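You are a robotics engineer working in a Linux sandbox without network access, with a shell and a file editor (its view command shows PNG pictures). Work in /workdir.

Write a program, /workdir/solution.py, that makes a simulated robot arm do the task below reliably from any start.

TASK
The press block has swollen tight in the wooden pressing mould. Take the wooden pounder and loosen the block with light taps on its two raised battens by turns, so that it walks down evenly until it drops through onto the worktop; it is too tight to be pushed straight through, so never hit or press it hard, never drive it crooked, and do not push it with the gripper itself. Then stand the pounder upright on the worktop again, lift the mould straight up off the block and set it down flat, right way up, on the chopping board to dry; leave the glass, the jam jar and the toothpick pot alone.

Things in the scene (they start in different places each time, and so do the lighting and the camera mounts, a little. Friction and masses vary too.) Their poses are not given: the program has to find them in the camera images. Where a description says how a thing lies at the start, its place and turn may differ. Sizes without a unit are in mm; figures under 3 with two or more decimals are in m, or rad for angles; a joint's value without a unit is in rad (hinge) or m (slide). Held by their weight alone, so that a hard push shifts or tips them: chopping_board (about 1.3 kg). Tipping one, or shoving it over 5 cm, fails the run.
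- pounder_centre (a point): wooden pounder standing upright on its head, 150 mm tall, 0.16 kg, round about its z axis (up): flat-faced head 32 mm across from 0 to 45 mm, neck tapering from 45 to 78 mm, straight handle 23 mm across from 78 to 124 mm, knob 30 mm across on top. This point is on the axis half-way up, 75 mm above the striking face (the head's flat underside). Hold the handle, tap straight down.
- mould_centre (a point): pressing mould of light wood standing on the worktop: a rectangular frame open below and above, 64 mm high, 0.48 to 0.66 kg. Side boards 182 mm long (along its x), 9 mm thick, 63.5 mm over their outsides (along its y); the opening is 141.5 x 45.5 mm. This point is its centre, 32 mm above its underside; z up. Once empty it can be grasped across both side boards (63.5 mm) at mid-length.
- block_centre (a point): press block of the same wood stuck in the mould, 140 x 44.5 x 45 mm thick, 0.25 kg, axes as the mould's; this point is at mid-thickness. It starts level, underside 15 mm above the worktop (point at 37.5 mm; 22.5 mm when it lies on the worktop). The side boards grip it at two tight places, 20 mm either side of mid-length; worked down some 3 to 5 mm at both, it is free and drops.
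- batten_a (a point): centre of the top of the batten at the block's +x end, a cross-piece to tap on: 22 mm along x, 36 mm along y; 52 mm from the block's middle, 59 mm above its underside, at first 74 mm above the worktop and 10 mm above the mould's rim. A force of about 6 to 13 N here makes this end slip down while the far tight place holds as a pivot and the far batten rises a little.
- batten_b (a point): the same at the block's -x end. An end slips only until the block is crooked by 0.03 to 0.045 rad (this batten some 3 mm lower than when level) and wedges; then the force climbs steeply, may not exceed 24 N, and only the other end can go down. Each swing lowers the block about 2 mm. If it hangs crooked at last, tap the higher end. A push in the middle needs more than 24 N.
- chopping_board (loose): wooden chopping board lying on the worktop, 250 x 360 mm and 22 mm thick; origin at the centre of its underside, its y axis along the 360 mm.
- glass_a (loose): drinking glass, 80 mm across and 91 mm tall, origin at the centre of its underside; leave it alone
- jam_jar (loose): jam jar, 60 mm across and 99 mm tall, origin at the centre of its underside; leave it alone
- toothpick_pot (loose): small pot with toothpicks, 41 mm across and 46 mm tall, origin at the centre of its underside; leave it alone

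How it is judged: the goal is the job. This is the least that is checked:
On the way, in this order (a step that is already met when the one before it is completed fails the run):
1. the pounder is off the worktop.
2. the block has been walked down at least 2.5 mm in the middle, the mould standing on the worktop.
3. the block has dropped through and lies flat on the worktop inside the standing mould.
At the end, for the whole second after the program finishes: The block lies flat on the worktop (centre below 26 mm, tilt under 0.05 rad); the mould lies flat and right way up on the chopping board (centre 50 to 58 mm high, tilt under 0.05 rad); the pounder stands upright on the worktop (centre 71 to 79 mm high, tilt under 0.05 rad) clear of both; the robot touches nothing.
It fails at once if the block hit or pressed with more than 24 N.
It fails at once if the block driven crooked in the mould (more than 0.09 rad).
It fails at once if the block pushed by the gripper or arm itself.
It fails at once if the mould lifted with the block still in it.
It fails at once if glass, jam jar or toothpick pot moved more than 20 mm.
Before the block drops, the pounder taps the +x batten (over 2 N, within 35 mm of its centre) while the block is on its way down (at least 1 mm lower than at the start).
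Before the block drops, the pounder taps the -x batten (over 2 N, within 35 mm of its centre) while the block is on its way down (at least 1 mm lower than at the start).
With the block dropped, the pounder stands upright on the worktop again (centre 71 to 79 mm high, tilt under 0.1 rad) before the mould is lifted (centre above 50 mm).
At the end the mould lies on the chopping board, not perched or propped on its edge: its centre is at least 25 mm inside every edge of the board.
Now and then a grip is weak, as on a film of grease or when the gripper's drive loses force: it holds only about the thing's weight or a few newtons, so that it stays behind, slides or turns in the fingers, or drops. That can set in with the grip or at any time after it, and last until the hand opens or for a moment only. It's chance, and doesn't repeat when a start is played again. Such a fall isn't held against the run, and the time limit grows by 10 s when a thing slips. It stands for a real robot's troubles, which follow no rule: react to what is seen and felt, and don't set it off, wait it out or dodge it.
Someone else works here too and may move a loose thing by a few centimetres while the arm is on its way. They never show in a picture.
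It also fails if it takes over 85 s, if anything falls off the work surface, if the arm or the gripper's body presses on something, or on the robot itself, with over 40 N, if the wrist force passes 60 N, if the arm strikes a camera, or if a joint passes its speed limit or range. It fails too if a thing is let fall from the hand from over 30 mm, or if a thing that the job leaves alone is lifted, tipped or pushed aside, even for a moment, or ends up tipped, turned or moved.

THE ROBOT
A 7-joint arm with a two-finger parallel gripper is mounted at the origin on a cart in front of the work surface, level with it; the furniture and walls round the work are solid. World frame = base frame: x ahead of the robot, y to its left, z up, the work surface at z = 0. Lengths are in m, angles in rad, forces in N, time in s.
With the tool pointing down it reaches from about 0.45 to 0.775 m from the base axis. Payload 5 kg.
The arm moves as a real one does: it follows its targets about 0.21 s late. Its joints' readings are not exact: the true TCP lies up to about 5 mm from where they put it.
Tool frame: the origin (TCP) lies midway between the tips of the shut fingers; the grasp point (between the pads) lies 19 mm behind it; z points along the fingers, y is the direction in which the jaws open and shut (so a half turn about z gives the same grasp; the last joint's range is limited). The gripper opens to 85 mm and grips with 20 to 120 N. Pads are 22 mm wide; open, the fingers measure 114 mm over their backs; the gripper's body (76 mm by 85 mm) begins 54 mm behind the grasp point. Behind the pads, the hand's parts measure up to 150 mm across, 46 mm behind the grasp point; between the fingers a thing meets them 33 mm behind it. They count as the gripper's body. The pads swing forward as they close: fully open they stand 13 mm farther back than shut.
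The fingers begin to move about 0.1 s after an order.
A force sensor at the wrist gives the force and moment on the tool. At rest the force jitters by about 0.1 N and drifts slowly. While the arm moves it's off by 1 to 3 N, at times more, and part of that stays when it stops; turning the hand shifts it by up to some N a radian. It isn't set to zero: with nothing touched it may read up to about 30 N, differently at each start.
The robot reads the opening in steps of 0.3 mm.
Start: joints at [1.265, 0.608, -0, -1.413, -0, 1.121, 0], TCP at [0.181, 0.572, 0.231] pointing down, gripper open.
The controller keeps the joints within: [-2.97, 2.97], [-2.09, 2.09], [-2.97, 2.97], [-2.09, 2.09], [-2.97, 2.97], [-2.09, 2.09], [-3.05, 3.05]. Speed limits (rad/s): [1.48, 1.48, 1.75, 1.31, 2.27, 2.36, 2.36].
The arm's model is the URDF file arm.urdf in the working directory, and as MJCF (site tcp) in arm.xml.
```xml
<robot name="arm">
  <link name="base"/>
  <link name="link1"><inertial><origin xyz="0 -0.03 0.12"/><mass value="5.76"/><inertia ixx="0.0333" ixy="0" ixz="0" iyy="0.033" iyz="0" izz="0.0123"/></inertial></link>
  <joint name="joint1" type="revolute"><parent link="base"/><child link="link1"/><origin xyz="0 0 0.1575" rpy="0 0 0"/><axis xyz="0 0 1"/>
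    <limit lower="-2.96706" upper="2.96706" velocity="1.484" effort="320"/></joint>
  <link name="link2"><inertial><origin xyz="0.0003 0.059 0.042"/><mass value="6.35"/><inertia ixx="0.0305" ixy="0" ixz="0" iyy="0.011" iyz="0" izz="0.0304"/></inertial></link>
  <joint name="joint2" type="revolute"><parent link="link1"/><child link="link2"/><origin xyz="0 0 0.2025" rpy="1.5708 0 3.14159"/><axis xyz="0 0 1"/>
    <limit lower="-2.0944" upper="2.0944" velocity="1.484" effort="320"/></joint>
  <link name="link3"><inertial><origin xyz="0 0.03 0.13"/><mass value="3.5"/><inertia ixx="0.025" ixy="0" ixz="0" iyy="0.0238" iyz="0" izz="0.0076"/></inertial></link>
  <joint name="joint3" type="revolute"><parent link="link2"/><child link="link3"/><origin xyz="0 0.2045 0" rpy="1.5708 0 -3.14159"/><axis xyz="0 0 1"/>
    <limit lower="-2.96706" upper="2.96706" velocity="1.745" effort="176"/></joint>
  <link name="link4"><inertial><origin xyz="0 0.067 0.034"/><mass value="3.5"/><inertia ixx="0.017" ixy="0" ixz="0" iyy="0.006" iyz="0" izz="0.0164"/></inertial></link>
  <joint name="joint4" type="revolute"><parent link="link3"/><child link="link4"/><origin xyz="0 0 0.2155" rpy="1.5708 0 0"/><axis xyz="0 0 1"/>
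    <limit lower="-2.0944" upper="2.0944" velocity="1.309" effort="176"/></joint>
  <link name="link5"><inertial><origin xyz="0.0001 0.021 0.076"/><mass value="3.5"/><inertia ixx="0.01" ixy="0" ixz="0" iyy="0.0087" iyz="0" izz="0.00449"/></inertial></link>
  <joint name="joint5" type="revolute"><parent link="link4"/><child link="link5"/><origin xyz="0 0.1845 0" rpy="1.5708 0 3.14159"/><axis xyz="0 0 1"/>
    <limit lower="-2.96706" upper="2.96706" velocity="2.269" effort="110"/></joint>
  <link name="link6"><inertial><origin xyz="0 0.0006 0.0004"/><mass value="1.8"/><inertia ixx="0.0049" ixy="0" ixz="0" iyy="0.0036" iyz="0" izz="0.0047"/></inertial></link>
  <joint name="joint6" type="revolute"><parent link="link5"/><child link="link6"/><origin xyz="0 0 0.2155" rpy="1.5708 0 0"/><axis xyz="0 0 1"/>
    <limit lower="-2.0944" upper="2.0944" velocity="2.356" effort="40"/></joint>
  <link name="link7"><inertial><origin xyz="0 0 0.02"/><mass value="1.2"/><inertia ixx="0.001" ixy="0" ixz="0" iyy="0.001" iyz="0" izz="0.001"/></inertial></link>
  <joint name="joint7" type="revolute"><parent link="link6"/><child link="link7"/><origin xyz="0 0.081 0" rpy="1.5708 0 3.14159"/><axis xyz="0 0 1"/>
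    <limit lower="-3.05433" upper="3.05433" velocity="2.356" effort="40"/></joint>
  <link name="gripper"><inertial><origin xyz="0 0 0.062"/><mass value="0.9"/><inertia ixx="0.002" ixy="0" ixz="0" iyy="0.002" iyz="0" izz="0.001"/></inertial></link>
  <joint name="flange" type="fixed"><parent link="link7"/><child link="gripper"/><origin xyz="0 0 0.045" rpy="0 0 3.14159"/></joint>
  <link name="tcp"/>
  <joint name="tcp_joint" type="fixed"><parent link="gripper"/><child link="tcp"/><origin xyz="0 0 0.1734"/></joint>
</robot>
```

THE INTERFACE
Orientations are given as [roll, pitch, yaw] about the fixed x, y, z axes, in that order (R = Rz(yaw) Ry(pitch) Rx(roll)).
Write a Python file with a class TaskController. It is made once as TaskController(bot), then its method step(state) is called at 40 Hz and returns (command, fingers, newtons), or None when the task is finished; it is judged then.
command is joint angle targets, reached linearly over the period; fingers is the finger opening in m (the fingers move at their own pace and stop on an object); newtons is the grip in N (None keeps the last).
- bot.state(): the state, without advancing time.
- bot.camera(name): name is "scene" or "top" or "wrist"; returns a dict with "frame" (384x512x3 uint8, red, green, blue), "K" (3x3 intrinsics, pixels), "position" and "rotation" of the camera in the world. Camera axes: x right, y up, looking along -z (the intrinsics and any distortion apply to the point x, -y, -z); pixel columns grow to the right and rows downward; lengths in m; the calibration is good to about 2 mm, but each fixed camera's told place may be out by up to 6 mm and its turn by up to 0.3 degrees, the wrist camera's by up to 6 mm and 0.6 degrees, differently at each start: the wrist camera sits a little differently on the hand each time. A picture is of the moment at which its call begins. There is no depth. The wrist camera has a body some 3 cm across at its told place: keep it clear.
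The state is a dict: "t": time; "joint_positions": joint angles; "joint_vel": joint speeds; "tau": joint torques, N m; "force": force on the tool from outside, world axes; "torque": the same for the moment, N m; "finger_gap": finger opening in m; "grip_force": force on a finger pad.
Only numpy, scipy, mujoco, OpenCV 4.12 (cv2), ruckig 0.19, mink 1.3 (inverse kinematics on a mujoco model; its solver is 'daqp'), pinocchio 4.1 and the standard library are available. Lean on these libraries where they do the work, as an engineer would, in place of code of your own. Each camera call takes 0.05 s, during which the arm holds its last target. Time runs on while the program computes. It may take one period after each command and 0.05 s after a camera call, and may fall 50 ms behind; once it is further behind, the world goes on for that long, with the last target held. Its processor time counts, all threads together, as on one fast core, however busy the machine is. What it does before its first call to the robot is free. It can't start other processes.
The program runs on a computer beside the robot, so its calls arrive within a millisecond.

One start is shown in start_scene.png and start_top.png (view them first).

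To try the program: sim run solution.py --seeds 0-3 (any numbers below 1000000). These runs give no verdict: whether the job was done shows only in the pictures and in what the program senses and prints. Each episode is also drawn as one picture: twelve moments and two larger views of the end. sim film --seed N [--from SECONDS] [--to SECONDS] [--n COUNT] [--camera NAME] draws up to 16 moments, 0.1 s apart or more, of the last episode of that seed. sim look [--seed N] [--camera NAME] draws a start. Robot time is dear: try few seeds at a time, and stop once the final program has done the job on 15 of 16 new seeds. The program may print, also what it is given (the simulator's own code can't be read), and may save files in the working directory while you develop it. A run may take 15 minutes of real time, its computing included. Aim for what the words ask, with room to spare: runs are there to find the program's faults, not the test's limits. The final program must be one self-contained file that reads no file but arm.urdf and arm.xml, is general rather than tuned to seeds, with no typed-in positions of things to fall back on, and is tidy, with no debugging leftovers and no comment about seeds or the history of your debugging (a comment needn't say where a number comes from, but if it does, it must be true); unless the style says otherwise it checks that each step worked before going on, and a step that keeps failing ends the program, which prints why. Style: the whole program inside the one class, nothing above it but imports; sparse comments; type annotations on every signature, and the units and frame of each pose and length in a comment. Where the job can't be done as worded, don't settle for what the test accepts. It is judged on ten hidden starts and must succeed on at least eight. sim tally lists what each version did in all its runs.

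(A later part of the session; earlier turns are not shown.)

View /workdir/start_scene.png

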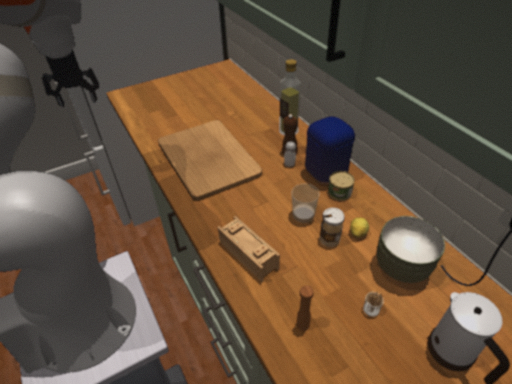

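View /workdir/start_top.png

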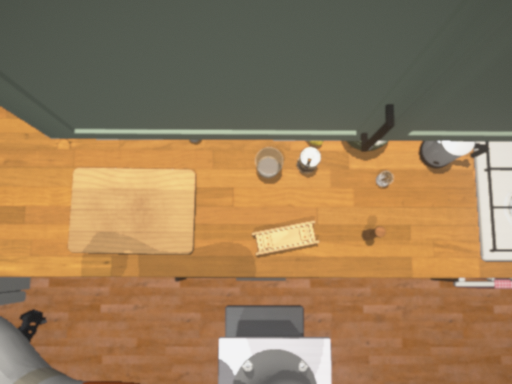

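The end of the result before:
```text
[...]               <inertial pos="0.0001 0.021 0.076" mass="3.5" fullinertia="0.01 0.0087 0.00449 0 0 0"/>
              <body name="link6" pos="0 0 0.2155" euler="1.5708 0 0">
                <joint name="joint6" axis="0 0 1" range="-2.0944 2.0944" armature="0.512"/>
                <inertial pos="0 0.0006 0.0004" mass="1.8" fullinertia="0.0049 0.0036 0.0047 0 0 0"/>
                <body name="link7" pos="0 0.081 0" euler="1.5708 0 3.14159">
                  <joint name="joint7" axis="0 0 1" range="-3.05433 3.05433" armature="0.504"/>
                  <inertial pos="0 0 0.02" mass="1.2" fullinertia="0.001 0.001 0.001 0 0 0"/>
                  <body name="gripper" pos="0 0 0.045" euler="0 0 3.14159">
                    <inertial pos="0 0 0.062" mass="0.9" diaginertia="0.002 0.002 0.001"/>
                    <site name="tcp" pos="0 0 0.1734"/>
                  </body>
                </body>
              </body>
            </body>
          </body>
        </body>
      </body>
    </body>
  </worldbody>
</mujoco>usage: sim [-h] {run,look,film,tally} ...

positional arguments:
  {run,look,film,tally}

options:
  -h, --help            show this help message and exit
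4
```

```bash
cd /workdir; for c in run look film tally; do sim $c --help; done; ls pics; which python python3; python3 -c "import cv2,mujoco,scipy,numpy;print(cv2.__version__,mujoco.__version__,scipy.__version__,numpy.__version__)"; python3 -c "import matplotlib"; sim look --seed 1; sim look --seed 1 --camera wrist
```

```text
usage: sim run [-h] [--seeds SEEDS] [--film] program

positional arguments:
  program

options:
  -h, --help     show this help message and exit
  --seeds SEEDS
  --film
usage: sim look [-h] [--seed SEED] [--camera CAMERA]

options:
  -h, --help       show this help message and exit
  --seed SEED
  --camera CAMERA
usage: sim film [-h] [--seed SEED] [--from START] [--to STOP] [--n N]
                [--camera CAMERA]

options:
  -h, --help       show this help message and exit
  --seed SEED
  --from START
  --to STOP
  --n N
  --camera CAMERA
usage: sim tally [-h] [program]

positional arguments:
  program

options:
  -h, --help  show this help message and exit
/bin/python
/bin/python3
4.12.0 3.10.0 1.16.1 2.3.5
picture: /workdir/pics/look_1.png
picture: /workdir/pics/look_2.png
Traceback (most recent call last):
  File "<string>", line 1, in <module>
    import matplotlib
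ModuleNotFoundError: No module named 'matplotlib'
```

View /workdir/pics/look_1.png

View /workdir/pics/look_2.png

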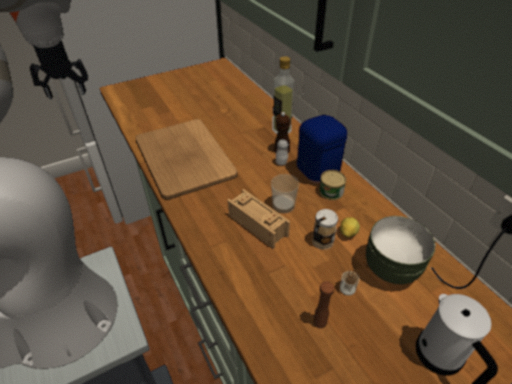

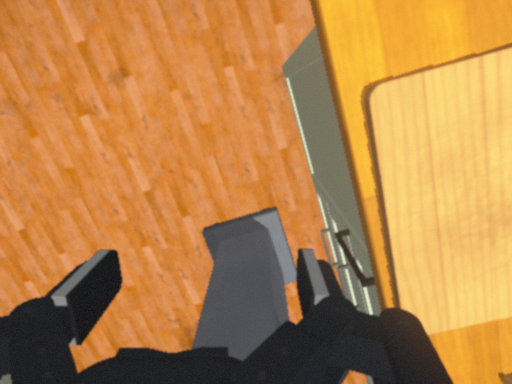

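```bash
cd /workdir; for s in 2 3 4 5 6 7 8 9 10 11 12 13; do sim look --seed $s --camera top; sim look --seed $s --camera scene; done; python3 -c "
import cv2,numpy as np
ims=[cv2.imread(f'pics/look_{i}.png') for i in range(3,27)]
print(ims[0].shape)
t=ims[0::2]; s=ims[1::2]
cv2.imwrite('m_top.png',np.vstack([np.hstack([x[100:330] for x in t[i*3:i*3+3]]) for i in range(4)]))
cv2.imwrite('m_scene.png',np.vstack([np.hstack(s[i*3:i*3+3]) for i in range(4)]))
"
```

```text
picture: /workdir/pics/look_3.png
picture: /workdir/pics/look_4.png
picture: /workdir/pics/look_5.png
picture: /workdir/pics/look_6.png
picture: /workdir/pics/look_7.png
picture: /workdir/pics/look_8.png
picture: /workdir/pics/look_9.png
picture: /workdir/pics/look_10.png
picture: /workdir/pics/look_11.png
picture: /workdir/pics/look_12.png
picture: /workdir/pics/look_13.png
picture: /workdir/pics/look_14.png
picture: /workdir/pics/look_15.png
picture: /workdir/pics/look_16.png
picture: /workdir/pics/look_17.png
picture: /workdir/pics/look_18.png
picture: /workdir/pics/look_19.png
picture: /workdir/pics/look_20.png
picture: /workdir/pics/look_21.png
picture: /workdir/pics/look_22.png
picture: /workdir/pics/look_23.png
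picture: /workdir/pics/look_24.png
picture: /workdir/pics/look_25.png
picture: /workdir/pics/look_26.png
(384, 512, 3)
```

View /workdir/m_top.png

View /workdir/m_scene.png

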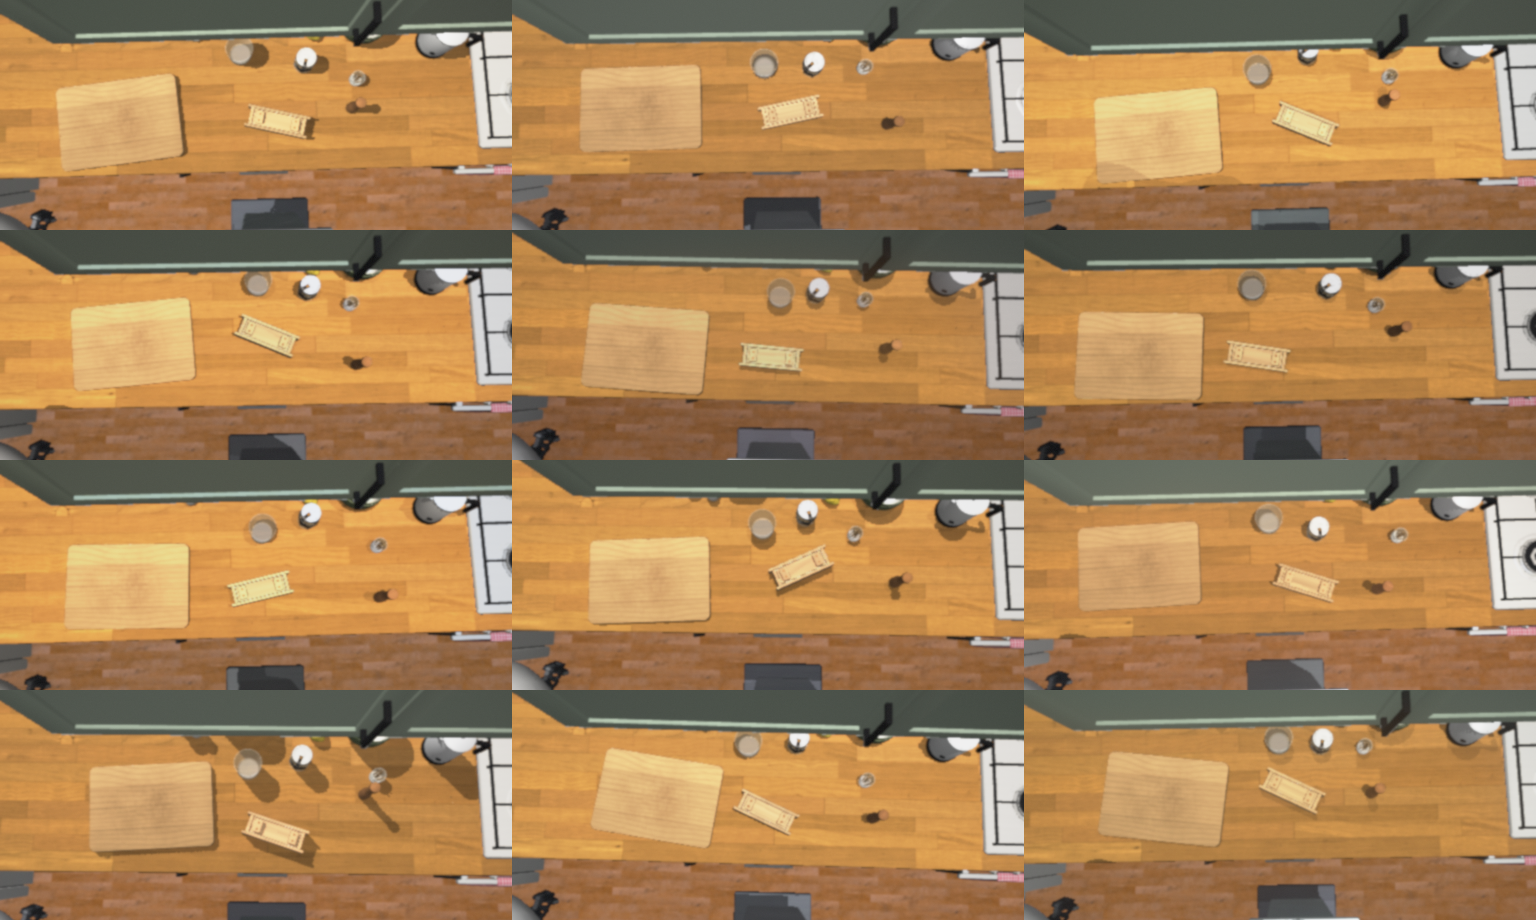

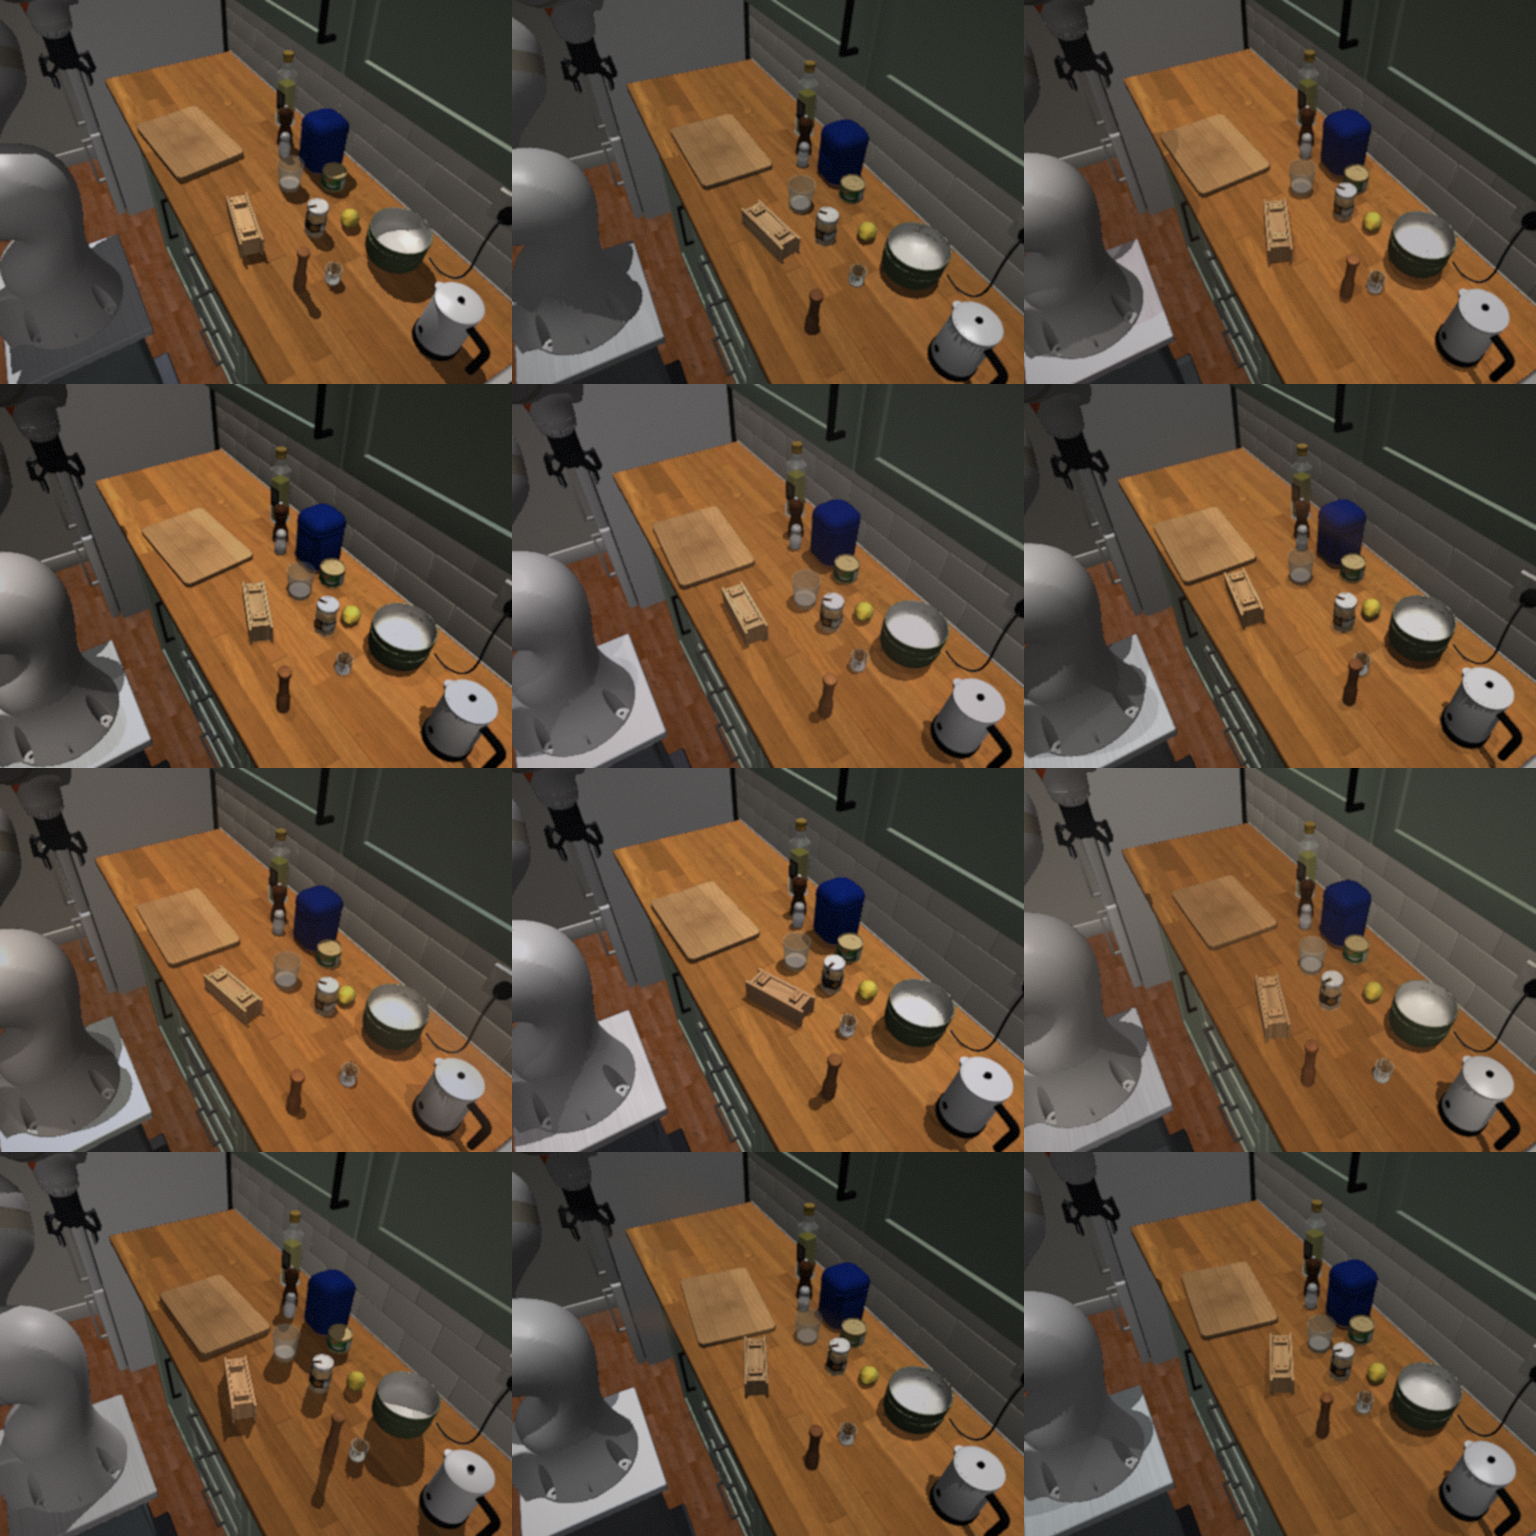

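```bash
mkdir -p /workdir/dev && cd /workdir && cat > dev/probe0.py <<'E'
import numpy as np, mujoco, pickle, time
class TaskController:
    def __init__(s,bot):
        s.bot=bot; s.m=mujoco.MjModel.from_xml_path('arm.xml'); s.d=mujoco.MjData(s.m)
    def step(s,st):
        np.set_printoptions(precision=4,suppress=True)
        print(st)
        s.d.qpos[:]=st['joint_positions']; mujoco.mj_kinematics(s.m,s.d)
        p=s.d.site_xpos[0].copy(); R=s.d.site_xmat[0].reshape(3,3).copy(); print(p,R)
        out={}
        for n in ['scene','top','wrist']:
            c=s.bot.camera(n); out[n]=c
            print(n,{k:v for k,v in c.items() if k!='frame'})
        c=out['wrist']; print('in tool',R.T@(np.array(c['position'])-p),R.T@np.array(c['rotation']))
        pickle.dump(out,open('dev/p0_%d.pkl'%(time.time()*1000%1e8),'wb'))
        return None
E
sim run dev/probe0.py --seeds 0-1; ls dev
```

```text
seed 0: ran (1.45 s)
  peaks (forces smoothed over 0.04 s; joint_speed as a share of its limit): {'wrist_N': 0.04, 'joint_speed': 0.0}
  printed:
    {'t': 0.0, 'joint_positions': array([ 1.265 ,  0.6078,  0.    , -1.4132,  0.    ,  1.1206,  0.    ]), 'joint_vel': array([-0.0035, -0.0014, -0.0026, -0.0001,  0.0016,  0.0049,  0.0004]), 'tau': array([ -0.0096, -58.3191,  -0.4478,  23.8616,  -0.6497,   0.0065,
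             0.009 ]), 'force': array([ 3.0653,  5.8022, -9.7129]), 'torque': array([ 0.1457, -0.1837, -0.0654]), 'grip_force': 0.0, 'finger_gap': 0.085312}
    [0.1806 0.5722 0.2313] [[ 0.3011  0.9536 -0.    ]
     [ 0.9536 -0.3011  0.    ]
     [ 0.     -0.     -1.    ]]
    scene {'K': array([[393.0198,   0.    , 259.9382],
           [  0.    , 393.0198, 193.8543],
           [  0.    ,   0.    ,   1.    ]]), 'position': array([ 0.1568, -0.6552,  0.8305]), 'rotation': array([ 0.8125,  0.0246, -0.5105])}
    top {'K': array([[466.0069,   0.    , 251.668 ],
           [  0.    , 466.0069, 195.4708],
           [  0.    ,   0.    ,   1.    ]]), 'position': array([0.3767, 0.0818, 1.3811]), 'rotation': array([ 0.138 , -0.002 , -1.5682])}
    wrist {'K': array([[301.4217,   0.    , 259.0352],
           [  0.    , 301.4217, 188.9765],
           [  0.    ,   0.    ,   1.    ]]), 'position': array([0.224 , 0.6385, 0.3742]), 'rotation': array([-0.3033,  0.0007, -0.3061])}
    in tool [ 0.0763  0.0214 -0.1429] [-0.0906 -0.2894  0.3061]
seed 1: ran (1.45 s)
  peaks (forces smoothed over 0.04 s; joint_speed as a share of its limit): {'wrist_N': 0.04, 'joint_speed': 0.0}
  printed:
    {'t': 0.0, 'joint_positions': array([ 1.265 ,  0.6078,  0.    , -1.4132,  0.    ,  1.1206, -0.    ]), 'joint_vel': array([-0.003 , -0.0002,  0.0039,  0.0028,  0.002 ,  0.0023,  0.0014]), 'tau': array([ -0.0083, -58.3094,  -0.4431,  23.8732,  -0.6411,   0.0102,
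             0.0088]), 'force': array([ 0.8394, -5.5951, -2.5063]), 'torque': array([-0.0604,  0.0123, -0.0617]), 'grip_force': 0.0, 'finger_gap': 0.085312}
    [0.1806 0.5721 0.2313] [[ 0.301   0.9536 -0.    ]
     [ 0.9536 -0.301  -0.    ]
     [-0.     -0.     -1.    ]]
    scene {'K': array([[393.0198,   0.    , 259.9382],
           [  0.    , 393.0198, 193.8543],
           [  0.    ,   0.    ,   1.    ]]), 'position': array([ 0.1729, -0.6368,  0.8331]), 'rotation': array([ 0.8177,  0.002 , -0.5095])}
    top {'K': array([[466.0069,   0.    , 251.668 ],
           [  0.    , 466.0069, 195.4708],
           [  0.    ,   0.    ,   1.    ]]), 'position': array([0.3765, 0.0711, 1.3766]), 'rotation': array([ 0.1135, -0.0044, -1.59  ])}
    wrist {'K': array([[301.4217,   0.    , 259.0352],
           [  0.    , 301.4217, 188.9765],
           [  0.    ,   0.    ,   1.    ]]), 'position': array([0.224 , 0.6385, 0.3742]), 'rotation': array([-0.3033,  0.0007, -0.3061])}
    in tool [ 0.0763  0.0214 -0.1429] [-0.0906 -0.2894  0.3061]
2 run
p0_16619364.pkl
p0_16620525.pkl
probe0.py
```

```bash
cd /workdir && cat > dev/u.py <<'E'
import numpy as np, cv2, pickle
from scipy.spatial.transform import Rotation as Rot
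np.set_printoptions(precision=4,suppress=True,linewidth=160)
def Rc(c): return Rot.from_euler('xyz',c['rotation']).as_matrix()@np.diag([1,-1,-1.])
def ray(c,u,v): 
    d=Rc(c)@np.linalg.solve(c['K'],[u,v,1.]); return d/np.linalg.norm(d)
def onz(c,u,v,z):
    d=ray(c,u,v); return c['position']+d*(z-c['position'][2])/d[2]
def tri(obs):
    A=0;b=0
    for c,u,v in obs:
        d=ray(c,u,v);M=np.eye(3)-np.outer(d,d);A=A+M;b=b+M@c['position']
    return np.linalg.solve(A,b)
def proj(c,P):
    q=(np.asarray(P)-c['position'])@Rc(c)@c['K'].T; return q[...,:2]/q[...,2:]
E
python3 -c "
import sys; sys.path.insert(0,'dev')
from u import *
o=pickle.load(open('dev/p0_16619364.pkl','rb'))
cv2.imwrite('a.png',np.vstack([cv2.resize(o[n]['frame'][...,::-1],None,fx=2,fy=2,interpolation=cv2.INTER_CUBIC) for n in ['scene','top']]))
s,t=o['scene'],o['top']
print('handle',tri([(s,333,57),(t,364,148)]),tri([(s,343,54),(t,388,126)]))
print('pounder',tri([(s,306,290),(t,380,232)]))
print('edge',onz(t,250,277,0),'wall',onz(s,400,200,0),onz(s,232,60,0))
for p in [(269,160,.09),(311,157,.099),(385,179,.046),(285,238,.064),(132,211,.022)]: print(onz(t,*p))
"
```

View /workdir/a.png

```text
handle [ 0.5656 -0.1469  0.5536] [ 0.5841 -0.1758  0.5712]
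pounder [ 0.439  -0.2851  0.157 ]
edge [0.2942 0.0715 0.    ] wall [ 0.9635 -0.0928  0.    ] [0.9512 1.0386 0.    ]
[0.6222 0.0121 0.09  ]
[ 0.6268 -0.1047  0.099 ]
[ 0.5687 -0.3237  0.046 ]
[ 0.4041 -0.0288  0.064 ]
[0.4918 0.4114 0.022 ]
```

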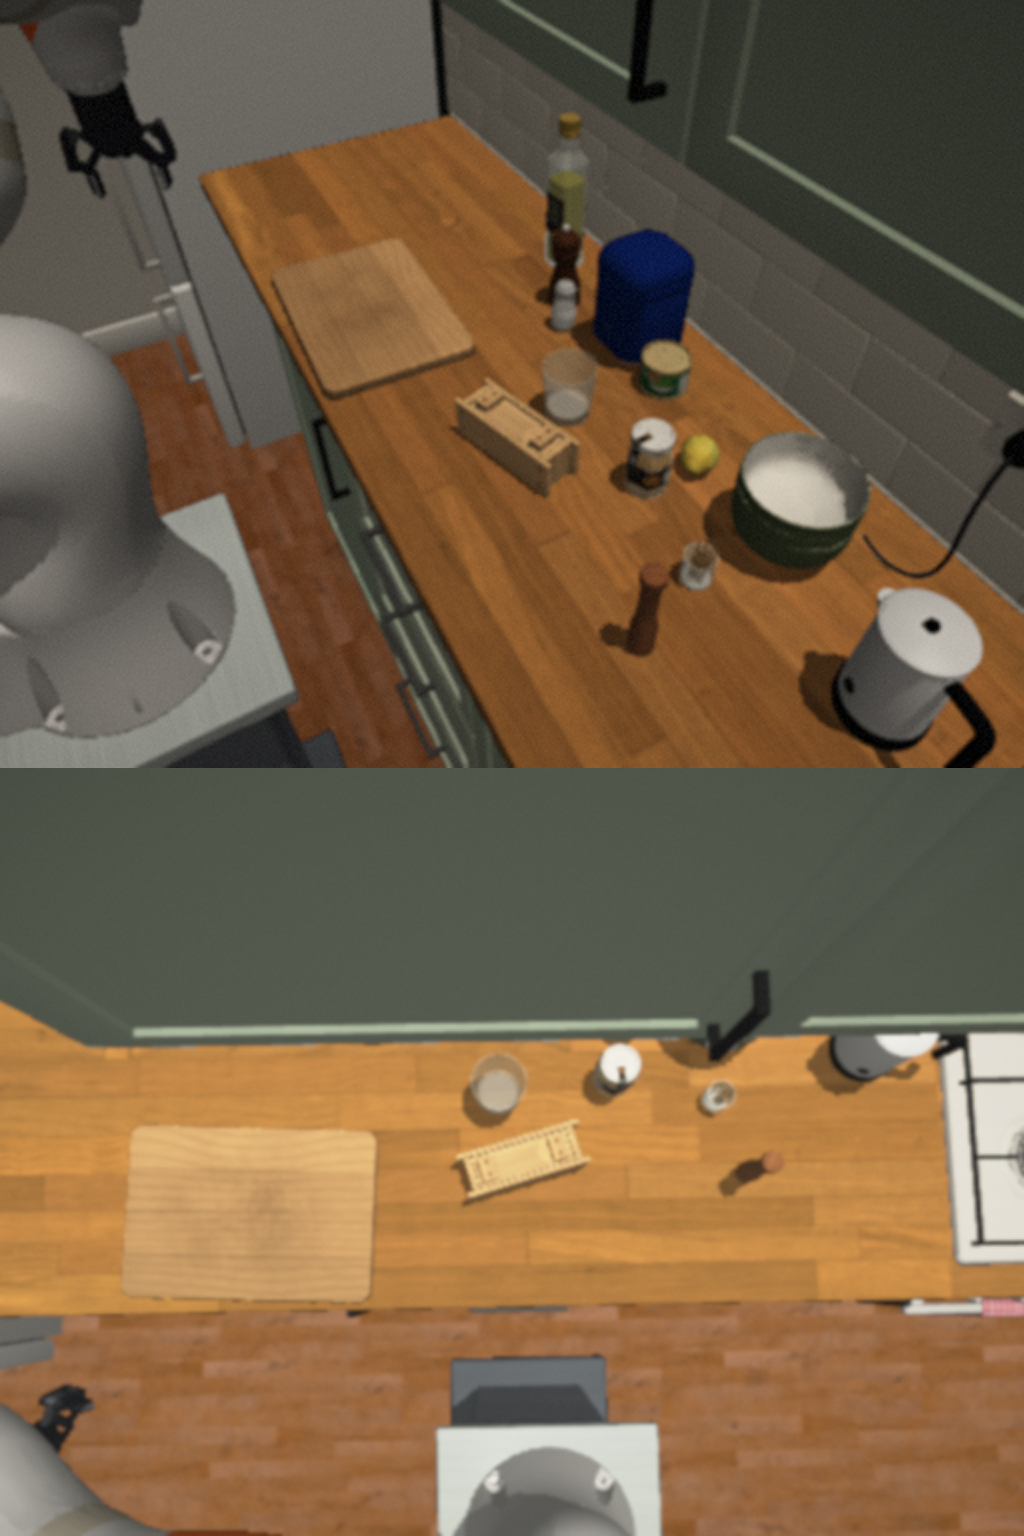

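```bash
cd /workdir && python3 -c "
import sys; sys.path.insert(0,'dev')
from u import *
o=pickle.load(open('dev/p0_16619364.pkl','rb'))
s,t=o['scene'],o['top']
print('handle',tri([(s,317.5,47),(t,357,143)]),tri([(s,331,45),(t,356,129)]))
print('pounder',tri([(s,327,287),(t,386,197)]))
print('edge',onz(t,250,269,0),'wall',onz(s,400,208,0),onz(s,226,58,0))
for p in [(249,157,.09),(310,149,.099),(359,165,.046),(262,196,.064),(125,222,.022)]: print(onz(t,*p))
print([onz(t,250,136,z) for z in (.4,.45,.5,.55)], [onz(s,400,140,z) for z in (.4,.45,.5,.55)])
"
```

```text
handle [ 0.5625 -0.1251  0.566 ] [ 0.5891 -0.1255  0.5638]
pounder [ 0.5118 -0.2996  0.1373]
edge [0.3173 0.0711 0.    ] wall [ 0.939  -0.1184  0.    ] [0.9355 1.0734 0.    ]
[0.6318 0.068  0.09  ]
[ 0.6496 -0.1027  0.099 ]
[ 0.6111 -0.2504  0.046 ]
[0.524  0.0332 0.064 ]
[0.4602 0.4314 0.022 ]
[array([0.6159, 0.0658, 0.4   ]), array([0.6036, 0.0661, 0.45  ]), array([0.5914, 0.0663, 0.5   ]), array([0.5791, 0.0666, 0.55  ])] [array([ 0.7001, -0.2327,  0.4   ]), array([ 0.6393, -0.2793,  0.45  ]), array([ 0.5784, -0.326 ,  0.5   ]), array([ 0.5175, -0.3726,  0.55  ])]
```

```bash
cd /workdir && python3 -c "
import cv2,numpy as np
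rows=[]
for i in (3,9,11,19,21):
    r=[]
    for k,sl in ((i,np.s_[130:290,40:440]),(i+1,np.s_[180:340,100:400])):
        f=cv2.GaussianBlur(cv2.imread(f'pics/look_{k}.png')[sl].astype(np.float32),(0,0),0.8)+1
        a=(f[...,0]/f[...,2]-0.1)*400; b=(f[...,1]/f[...,2]-0.45)*600
        r+=[a,b]
    rows.append(np.hstack(r))
cv2.imwrite('a.png',np.clip(np.vstack(rows),0,255).astype(np.uint8))
"
```

View /workdir/a.png

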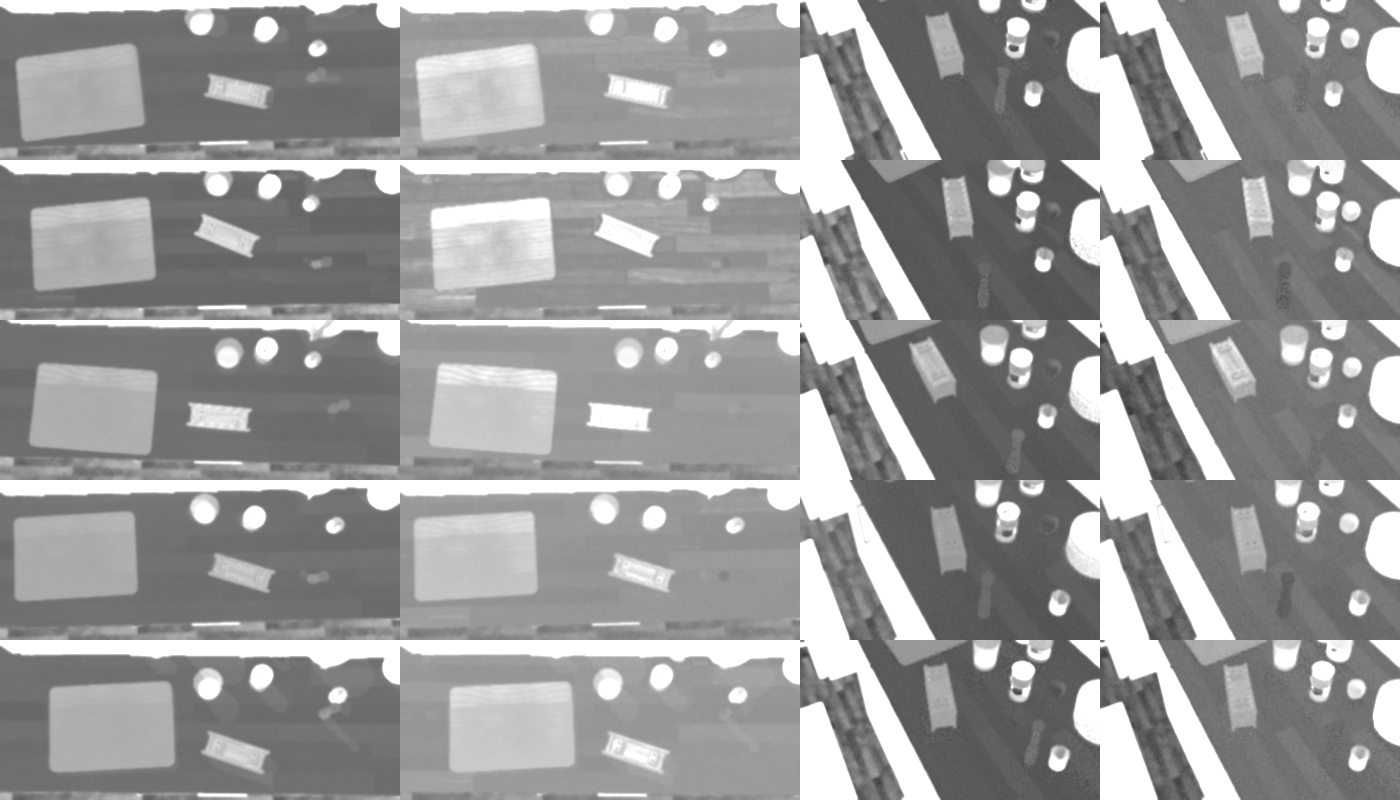

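```bash
cd /workdir && cat > dev/coarse.py <<'E'
import sys; sys.path.insert(0,'dev')
from u import *
import time
G=0.004
def rectify(c,img,z,x0=0.3,y0=-0.6,nx=115,ny=340):
    X,Y=np.meshgrid(x0+G*np.arange(nx),y0+G*np.arange(ny),indexing='ij')
    uv=proj(c,np.dstack([X,Y,np.full_like(X,z)])).astype(np.float32)
    return cv2.remap(img,uv[...,0],uv[...,1],cv2.INTER_LINEAR),X,Y
def slab(c,L,W,z):
    f=cv2.GaussianBlur(c['frame'].astype(np.float32),(0,0),0.8)+1
    r,X,Y=rectify(c,f[...,2]/f[...,0],z)
    base=np.percentile(r,30)
    w=np.clip((r-base-0.04)/0.1,0,1)*(r<base+0.42)
    n=int(np.hypot(L,W)/2/G)+6; u,v=np.mgrid[-n:n+1,-n:n+1]*G
    best=(-1,)
    for a in np.radians(np.arange(0,180,4)):
        d=np.maximum(abs(u*np.cos(a)+v*np.sin(a))-L/2,abs(-u*np.sin(a)+v*np.cos(a))-W/2)
        i=d<0; o=(d>0.004)&(d<0.02)
        s=cv2.filter2D(w.astype(np.float32),-1,(i/i.sum()-o/o.sum()).astype(np.float32),borderType=cv2.BORDER_CONSTANT)
        k=np.unravel_index(s.argmax(),s.shape)
        if s[k]>best[0]: best=(s[k],X[k],Y[k],np.degrees(a))
    return np.array(best),base
def pounder(cs):
    X,Y=np.meshgrid(np.arange(0.33,0.72,G),np.arange(-0.55,0.55,G),indexing='ij')
    tot=[]
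    for c in cs:
        f=cv2.GaussianBlur(c['frame'].astype(np.float32),(0,0),0.8)+1
        red=np.log(f[...,0]*f[...,2]**.5/f[...,1]**1.5)
        red=(red-cv2.medianBlur(np.clip(red*200+100,0,255).astype(np.uint8),31)/200+0.5).astype(np.float32)
        c['red']=red
        s=0
        for z in np.linspace(0.01,0.145,8):
            uv=proj(c,np.dstack([X,Y,np.full_like(X,z)])).astype(np.float32)
            s=s+cv2.remap(np.clip(red,-.1,.2),uv[...,0],uv[...,1],cv2.INTER_LINEAR)/8
        tot.append(s)
    s=np.minimum(*tot)+0.2*sum(tot); k=np.unravel_index(s.argmax(),s.shape)
    s2=s.copy(); s2[np.hypot(X-X[k],Y-Y[k])<0.04]=-1
    return np.array([X[k],Y[k],s[k],s2.max()])
if __name__=='__main__':
    import glob
    for fn in sorted(glob.glob('dev/p0*.pkl')):
        o=pickle.load(open(fn,'rb')); t=time.time()
        print(slab(o['top'],.17,.0635,.064),slab(o['top'],.36,.25,.022),pounder([o['top'],o['scene']]),time.time()-t)
    cv2.imwrite('a.png',np.clip(np.hstack([o['top']['red'],o['scene']['red']])*500+100,0,255).astype(np.uint8))
    for i in range(3,27,2):
        c=dict(o['top']); c['frame']=cv2.imread(f'pics/look_{i}.png')[...,::-1]
        print(slab(c,.17,.0635,.064),slab(c,.36,.25,.022))
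E
python3 dev/coarse.py
cat > dev/kin.py <<'E'
import mink,mujoco,numpy as np,time
np.set_printoptions(precision=2,suppress=True)
m=mujoco.MjModel.from_xml_path('arm.xml'); cfg=mink.Configuration(m)
ft=mink.FrameTask('tcp','site',1.0,0.3); pt=mink.PostureTask(m,cost=np.array([0,0,3e-3,0,0,0,0])); pt.set_target(np.zeros(7)); lim=[mink.ConfigurationLimit(m)]
def RR(th,ps):
    z=np.array([np.sin(th)*np.cos(ps),np.sin(th)*np.sin(ps),-np.cos(th)]);x=np.array([np.cos(th)*np.cos(ps),np.cos(th)*np.sin(ps),np.sin(th)])
    return np.c_[x,np.cross(z,x),z]
def ik(p,R,q):
    cfg.update(q); ft.set_target(mink.SE3.from_rotation_and_translation(mink.SO3.from_matrix(R),np.array(p)+0.019*R[:,2]))
    for i in range(60):
        v=mink.solve_ik(cfg,[ft,pt],1,'daqp',1e-6,limits=lim); cfg.integrate_inplace(v*min(1,.3/abs(v).max()),1)
    return cfg.q,np.linalg.norm(ft.compute_error(cfg))
t=time.time()
for p in [(.44,-.28,.1),(.55,-.34,.1),(.43,-.24,.2),(.42,-.05,.18),(.42,.15,.2),(.53,.15,.2)]:
    print(p,*ik(p,RR(1.05,-1.62),np.array([0,.8,0,-1.5,0,1,1.5])))
for p in [(.42,0,.05),(.42,0,.13),(.46,.43,.08)]:
    print(p,*ik(p,RR(0,-1.57),np.array([0,.8,0,-1.5,0,1,1.5])))
print((time.time()-t)/540)
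E
python3 dev/kin.py
```

View /workdir/a.png

```text
(array([  0.9395,   0.524 ,   0.036 , 108.    ]), np.float32(0.36815485)) (array([ 0.9547,  0.464 ,  0.432 , 88.    ]), np.float32(0.36775503)) [ 0.51   -0.302   0.206   0.0522] 1.4085171222686768
(array([ 0.9634,  0.48  ,  0.028 , 76.    ]), np.float32(0.38568816)) (array([ 0.971,  0.484,  0.4  , 88.   ]), np.float32(0.38530174)) [ 0.502  -0.214   0.1586  0.0434] 1.2781860828399658
(array([ 0.9614,  0.488 ,  0.008 , 80.    ]), np.float32(0.37576646)) (array([ 0.9607,  0.488 ,  0.464 , 96.    ]), np.float32(0.3754804))
(array([  0.9501,   0.512 ,   0.004 , 104.    ]), np.float32(0.38912737)) (array([ 0.9655,  0.528 ,  0.44  , 92.    ]), np.float32(0.38870403))
(array([ 0.9637,  0.48  , -0.004 , 68.    ]), np.float32(0.3797556)) (array([ 0.9914,  0.452 ,  0.424 , 96.    ]), np.float32(0.3794476))
(array([ 0.9683,  0.532 ,  0.036 , 68.    ]), np.float32(0.36842608)) (array([ 0.9597,  0.512 ,  0.428 , 96.    ]), np.float32(0.36814696))
(array([ 0.9531,  0.472 ,  0.06  , 84.    ]), np.float32(0.3816158)) (array([ 0.956,  0.5  ,  0.424, 88.   ]), np.float32(0.3813758))
(array([ 0.964,  0.472,  0.132, 80.   ]), np.float32(0.3743224)) (array([ 0.9181,  0.48  ,  0.476 , 92.    ]), np.float32(0.3738443))
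(array([  0.9671,   0.468 ,   0.056 , 104.    ]), np.float32(0.36178005)) (array([ 0.977,  0.476,  0.444, 92.   ]), np.float32(0.36152437))
(array([  0.9557,   0.528 ,  -0.028 , 116.    ]), np.float32(0.37190926)) (array([ 0.9604,  0.496 ,  0.412 , 92.    ]), np.float32(0.37164712))
(array([ 0.9596,  0.484 , -0.004 , 72.    ]), np.float32(0.3834523)) (array([ 0.9577,  0.536 ,  0.48  , 92.    ]), np.float32(0.3831349))
(array([ 0.9584,  0.428 ,  0.012 , 72.    ]), np.float32(0.38318062)) (array([ 0.9809,  0.504 ,  0.372 , 92.    ]), np.float32(0.38284054))
(array([ 0.9648,  0.484 ,  0.072 , 64.    ]), np.float32(0.379317)) (array([ 0.9632,  0.532 ,  0.392 , 80.    ]), np.float32(0.37894252))
(array([ 0.9538,  0.544 ,  0.032 , 64.    ]), np.float32(0.39055252)) (array([ 0.9805,  0.528 ,  0.408 , 84.    ]), np.float32(0.3901577))
(0.44, -0.28, 0.1) [-0.08  0.9   0.   -1.92 -1.43  1.07  2.78] 7.010686997774345e-16
(0.55, -0.34, 0.1) [-0.17  1.02  0.   -1.56 -1.37  1.07  2.5 ] 2.435541875787129e-16
(0.43, -0.24, 0.2) [ 0.01  0.65  0.   -2.   -1.26  1.14  2.6 ] 2.897767167584095e-16
(0.42, -0.05, 0.18) [ 0.42  0.74  0.   -1.91 -0.93  1.32  2.69] 5.110814501696563e-16
(0.42, 0.15, 0.2) [ 0.74  0.85  0.   -1.56 -0.66  1.61  2.65] 4.2276033262255756e-16
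(0.53, 0.15, 0.2) [ 0.63  1.   -0.   -1.23 -0.75  1.69  2.47] 2.7755575615628914e-17
(0.42, 0, 0.05) [-0.    0.65 -0.   -2.06 -0.    0.43  1.57] 3.469446951953614e-18
(0.42, 0, 0.13) [-0.    0.46 -0.   -2.06 -0.    0.62  1.57] 5.836925621952896e-16
(0.46, 0.43, 0.08) [ 0.75  0.9  -0.   -1.39 -0.    0.86  2.32] 3.1676639673831405e-16
0.00022383707541006584
```

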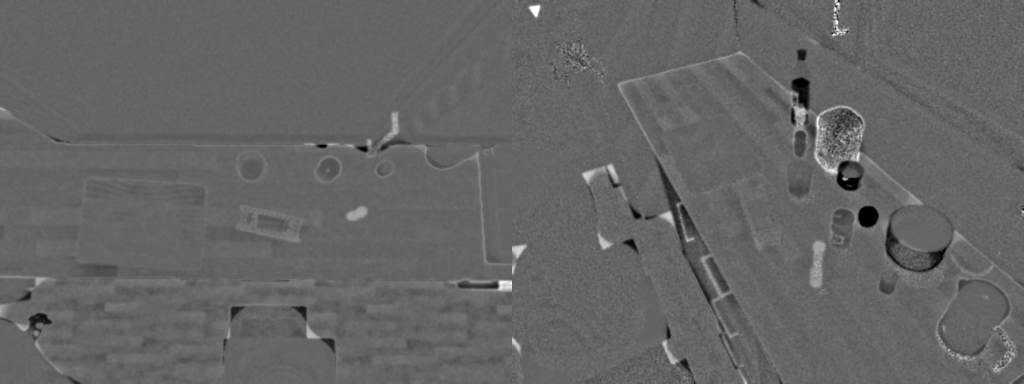

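```bash
cd /workdir && cat > dev/explore.py <<'E'
import numpy as np, mujoco, pickle, time, mink, ruckig, cv2
from scipy.spatial.transform import Rotation as Rot
from scipy.interpolate import CubicSpline
def RR(th,ps):
    z=np.array([np.sin(th)*np.cos(ps),np.sin(th)*np.sin(ps),-np.cos(th)]);x=np.array([np.cos(th)*np.cos(ps),np.cos(th)*np.sin(ps),np.sin(th)])
    return np.c_[x,np.cross(z,x),z]
class TaskController:
    def __init__(s,bot):
        s.bot=bot; s.m=m=mujoco.MjModel.from_xml_path('arm.xml'); s.cfg=mink.Configuration(m)
        s.ft=mink.FrameTask('tcp','site',1.0,0.3); s.pt=mink.PostureTask(m,cost=np.array([0,0,3e-3,0,0,0,0])); s.pt.set_target(np.zeros(7)); s.lim=[mink.ConfigurationLimit(m)]
        s.g=s.run(); s.gap=0.085; s.N=60; s.log=[]; s.pics=[]; s.q=None; s.tag=''
    def fk(s,q):
        s.cfg.update(q); T=s.cfg.get_transform_frame_to_world('tcp','site'); R=T.rotation().as_matrix(); return T.translation()-0.019*R[:,2],R
    def ik(s,p,R,q):
        s.cfg.update(q); s.ft.set_target(mink.SE3.from_rotation_and_translation(mink.SO3.from_matrix(R),np.array(p)+0.019*R[:,2]))
        for i in range(20):
            v=mink.solve_ik(s.cfg,[s.ft,s.pt],1,'daqp',1e-6,limits=s.lim); s.cfg.integrate_inplace(v*min(1,.3/(abs(v).max()+1e-12)),1)
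            if abs(v).max()<1e-4: break
        return s.cfg.q
    def step(s,st):
        s.st=st
        if s.q is None: s.q=st['joint_positions'].copy()
        try: next(s.g)
        except StopIteration:
            pickle.dump((s.log,s.pics),open('dev/ex.pkl','wb')); return None
        s.log.append(dict(st,cmd=s.fk(s.q)[0],p=s.fk(st['joint_positions'])[0],tag=s.tag))
        return s.q,s.gap,s.N
    def wait(s,T):
        for _ in range(int(T*40)): yield
    def move(s,p,R,v=0.4,a=1.0):
        p0,R0=s.fk(s.q); rv=Rot.from_matrix(R@R0.T).as_rotvec(); S=np.linspace(0,1,13); Q=[s.q]
        for u in S[1:]: Q.append(s.ik(p0+u*(p-p0),Rot.from_rotvec(u*rv).as_matrix()@R0,Q[-1]))
        sp=CubicSpline(S,Q); d=np.linalg.norm(p-p0)+1e-6; k=(abs(sp(S,1))/[1.48,1.48,1.75,1.31,2.27,2.36,2.36]).max()+1e-6
        i=ruckig.InputParameter(1); i.current_position=[0]; i.target_position=[1]; i.max_velocity=[min(v/d,.7/k)]; i.max_acceleration=[min(a/d,2/k)]; i.max_jerk=[8*i.max_acceleration[0]]
        tr=ruckig.Trajectory(1); ruckig.Ruckig(1).calculate(i,tr)
        for t in np.arange(0.025,tr.duration+0.025,0.025):
            s.q=sp(tr.at_time(min(t,tr.duration))[0][0]); yield
    def snap(s,tag):
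        yield from s.wait(0.5)
        s.pics.append(dict(tag=tag,pose=s.fk(s.st['joint_positions']),gap=s.st['finger_gap'],**{n:s.bot.camera(n) for n in ('wrist','scene','top')})); yield
    def press(s,top,R,v):
        yield from s.move(top+[0,0,.008],R); yield from s.wait(.5)
        p=top+[0,0,.008]; f0=s.st['force'][2]; s.tag='press'
        while s.st['force'][2]-f0<14 and p[2]>top[2]-0.012:
            p=p-[0,0,v/40]; s.q=s.ik(p,R,s.q); yield
        s.tag='up'
        yield from s.move(top+[0,0,.012],R); s.tag=''
    def run(s):
        P=np.array([0.510,-0.302,0.101]); M=np.array([0.524,0.034,0]); a=np.radians(107); e=np.array([np.cos(a),np.sin(a),0]); R=RR(1.05,-1.57); Z=np.array([0,0,1.])
        yield from s.snap('start')
        yield from s.move(M+[0,.16,.2],R); yield from s.snap('m0')
        yield from s.move(M+[0,.05,.17],R); yield from s.snap('m1')
        yield from s.move(P-0.08*R[:,2],R); yield from s.snap('pre')
        yield from s.move(P,R,.15); yield from s.snap('at')
        s.gap=0; s.tag='close'; yield from s.wait(1.0); yield from s.snap('shut'); s.tag='lift'
        yield from s.move(P+0.1*Z,R,.2); yield from s.snap('lift'); s.tag=''
        yield from s.move(M+[0,.16,.2],R); yield from s.snap('h0')
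        yield from s.move(M+[0.06,.08,.2],R); yield from s.snap('h1')
        for k,v in enumerate([.002,.002,.004,.004,.004,.004]):
            top=M+e*0.051*(-1)**k+Z*(0.074+0.101)
            yield from s.move(top+0.012*Z,R)
            if k<2: yield from s.snap('b%d'%k)
            yield from s.press(top,R,v)
        yield from s.move(M+[0,.16,.2],R); yield from s.snap('after')
        yield from s.move(P+0.1*Z,R); s.tag='down'; yield from s.move(P+0.0005*Z,R,.1); yield from s.wait(.4); s.gap=.085; yield from s.wait(.8); s.tag=''
        yield from s.move(P-0.08*R[:,2]+0.03*Z,R); yield from s.snap('stood')
        R2=RR(0,a-np.pi)
        yield from s.move(M+Z*.15,R2); yield from s.snap('v0')
        s.gap=.077
        yield from s.move(M+Z*.11,R2); yield from s.snap('v1')
        yield from s.move(np.array([.464,.432,.15]),R2); yield from s.snap('board')
E
sim run dev/explore.py --seeds 0; python3 -c "
import sys; sys.path.insert(0,'dev')
from u import *
log,pics=pickle.load(open('dev/ex.pkl','rb'))
ims=[cv2.putText(p['wrist']['frame'][...,::-1].copy(),p['tag'],(5,20),0,.7,(255,0,0),2) for p in pics[1:]]
ims+=[ims[0]*0]*(15-len(ims))
cv2.imwrite('a.png',np.vstack([np.hstack(ims[i*3:i*3+3]) for i in range(5)]))
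"
```

View /workdir/a.png

```text
seed 0: stopped at 7.84 s: the arm or the gripper's body pressed on something with over 40 N (gripper body/arm wrist3 on pounder_c3) (7.84 s)
  peaks (forces smoothed over 0.04 s; joint_speed as a share of its limit): {'wrist_N': 46.99, 'joint_speed': 0.67}
seed 0 drawn, picture: /workdir/pics/film_3_0.png
1 run
Traceback (most recent call last):
  File "<string>", line 4, in <module>
    log,pics=pickle.load(open('dev/ex.pkl','rb'))
                         ~~~~^^^^^^^^^^^^^^^^^^^
FileNotFoundError: [Errno 2] No such file or directory: 'dev/ex.pkl'
```

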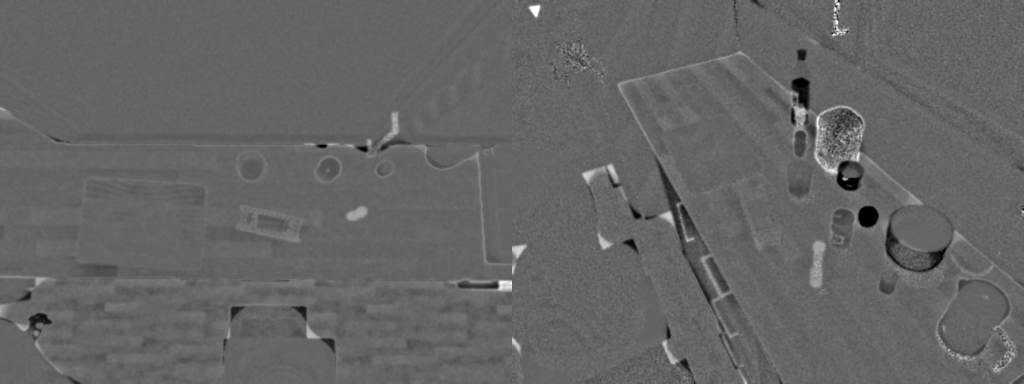

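View /workdir/pics/film_3_0.png

```bash
cd /workdir && sim film --seed 0 --from 4.5 --to 7.84 --n 12 --camera wrist
```

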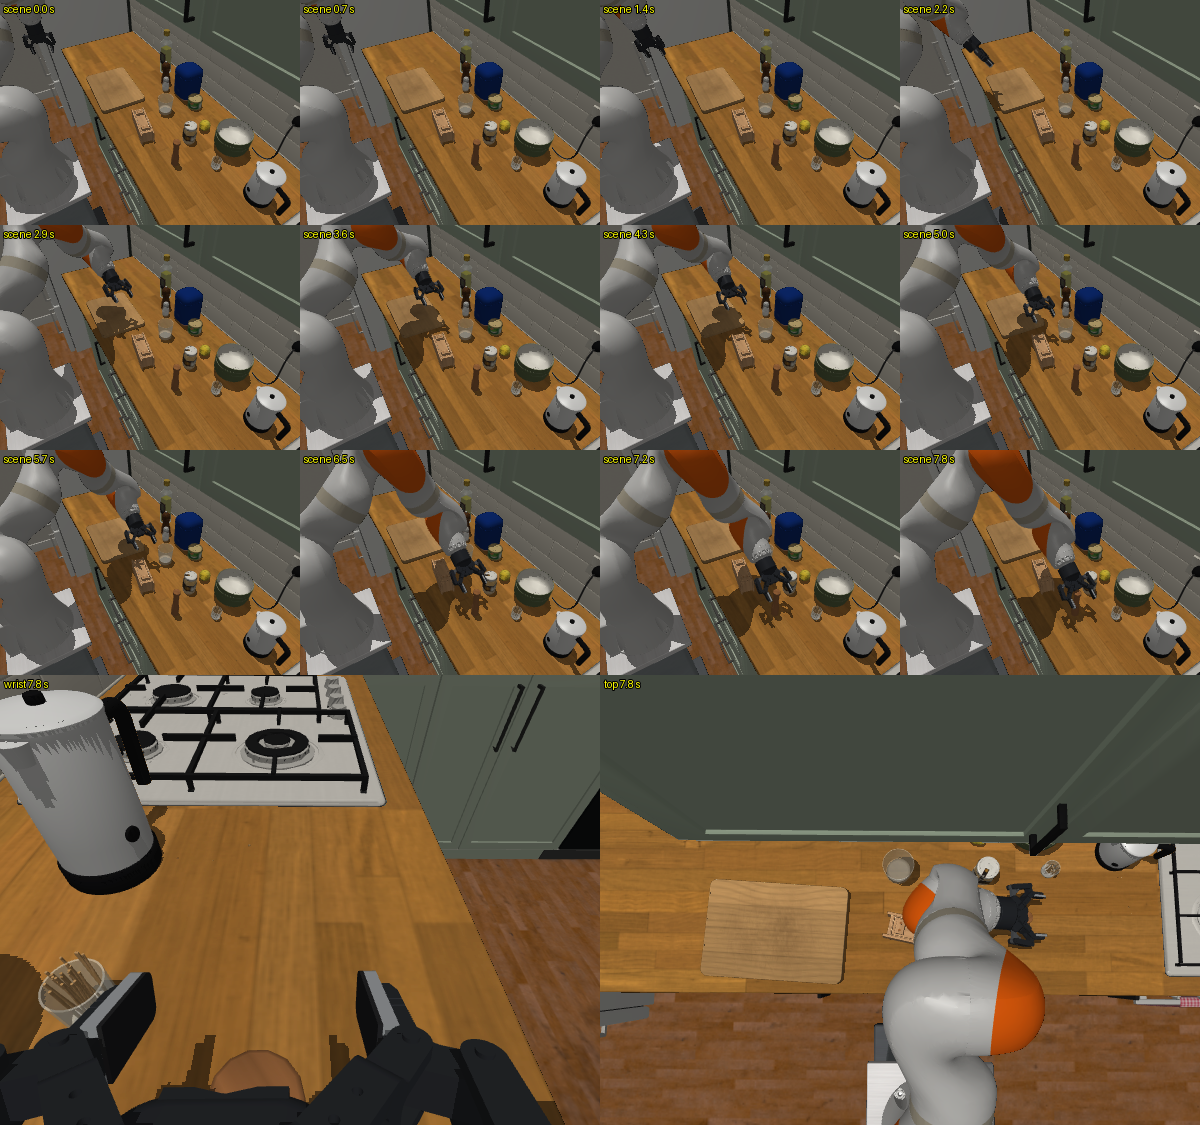

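```text
picture: /workdir/pics/part_0_0.png
```

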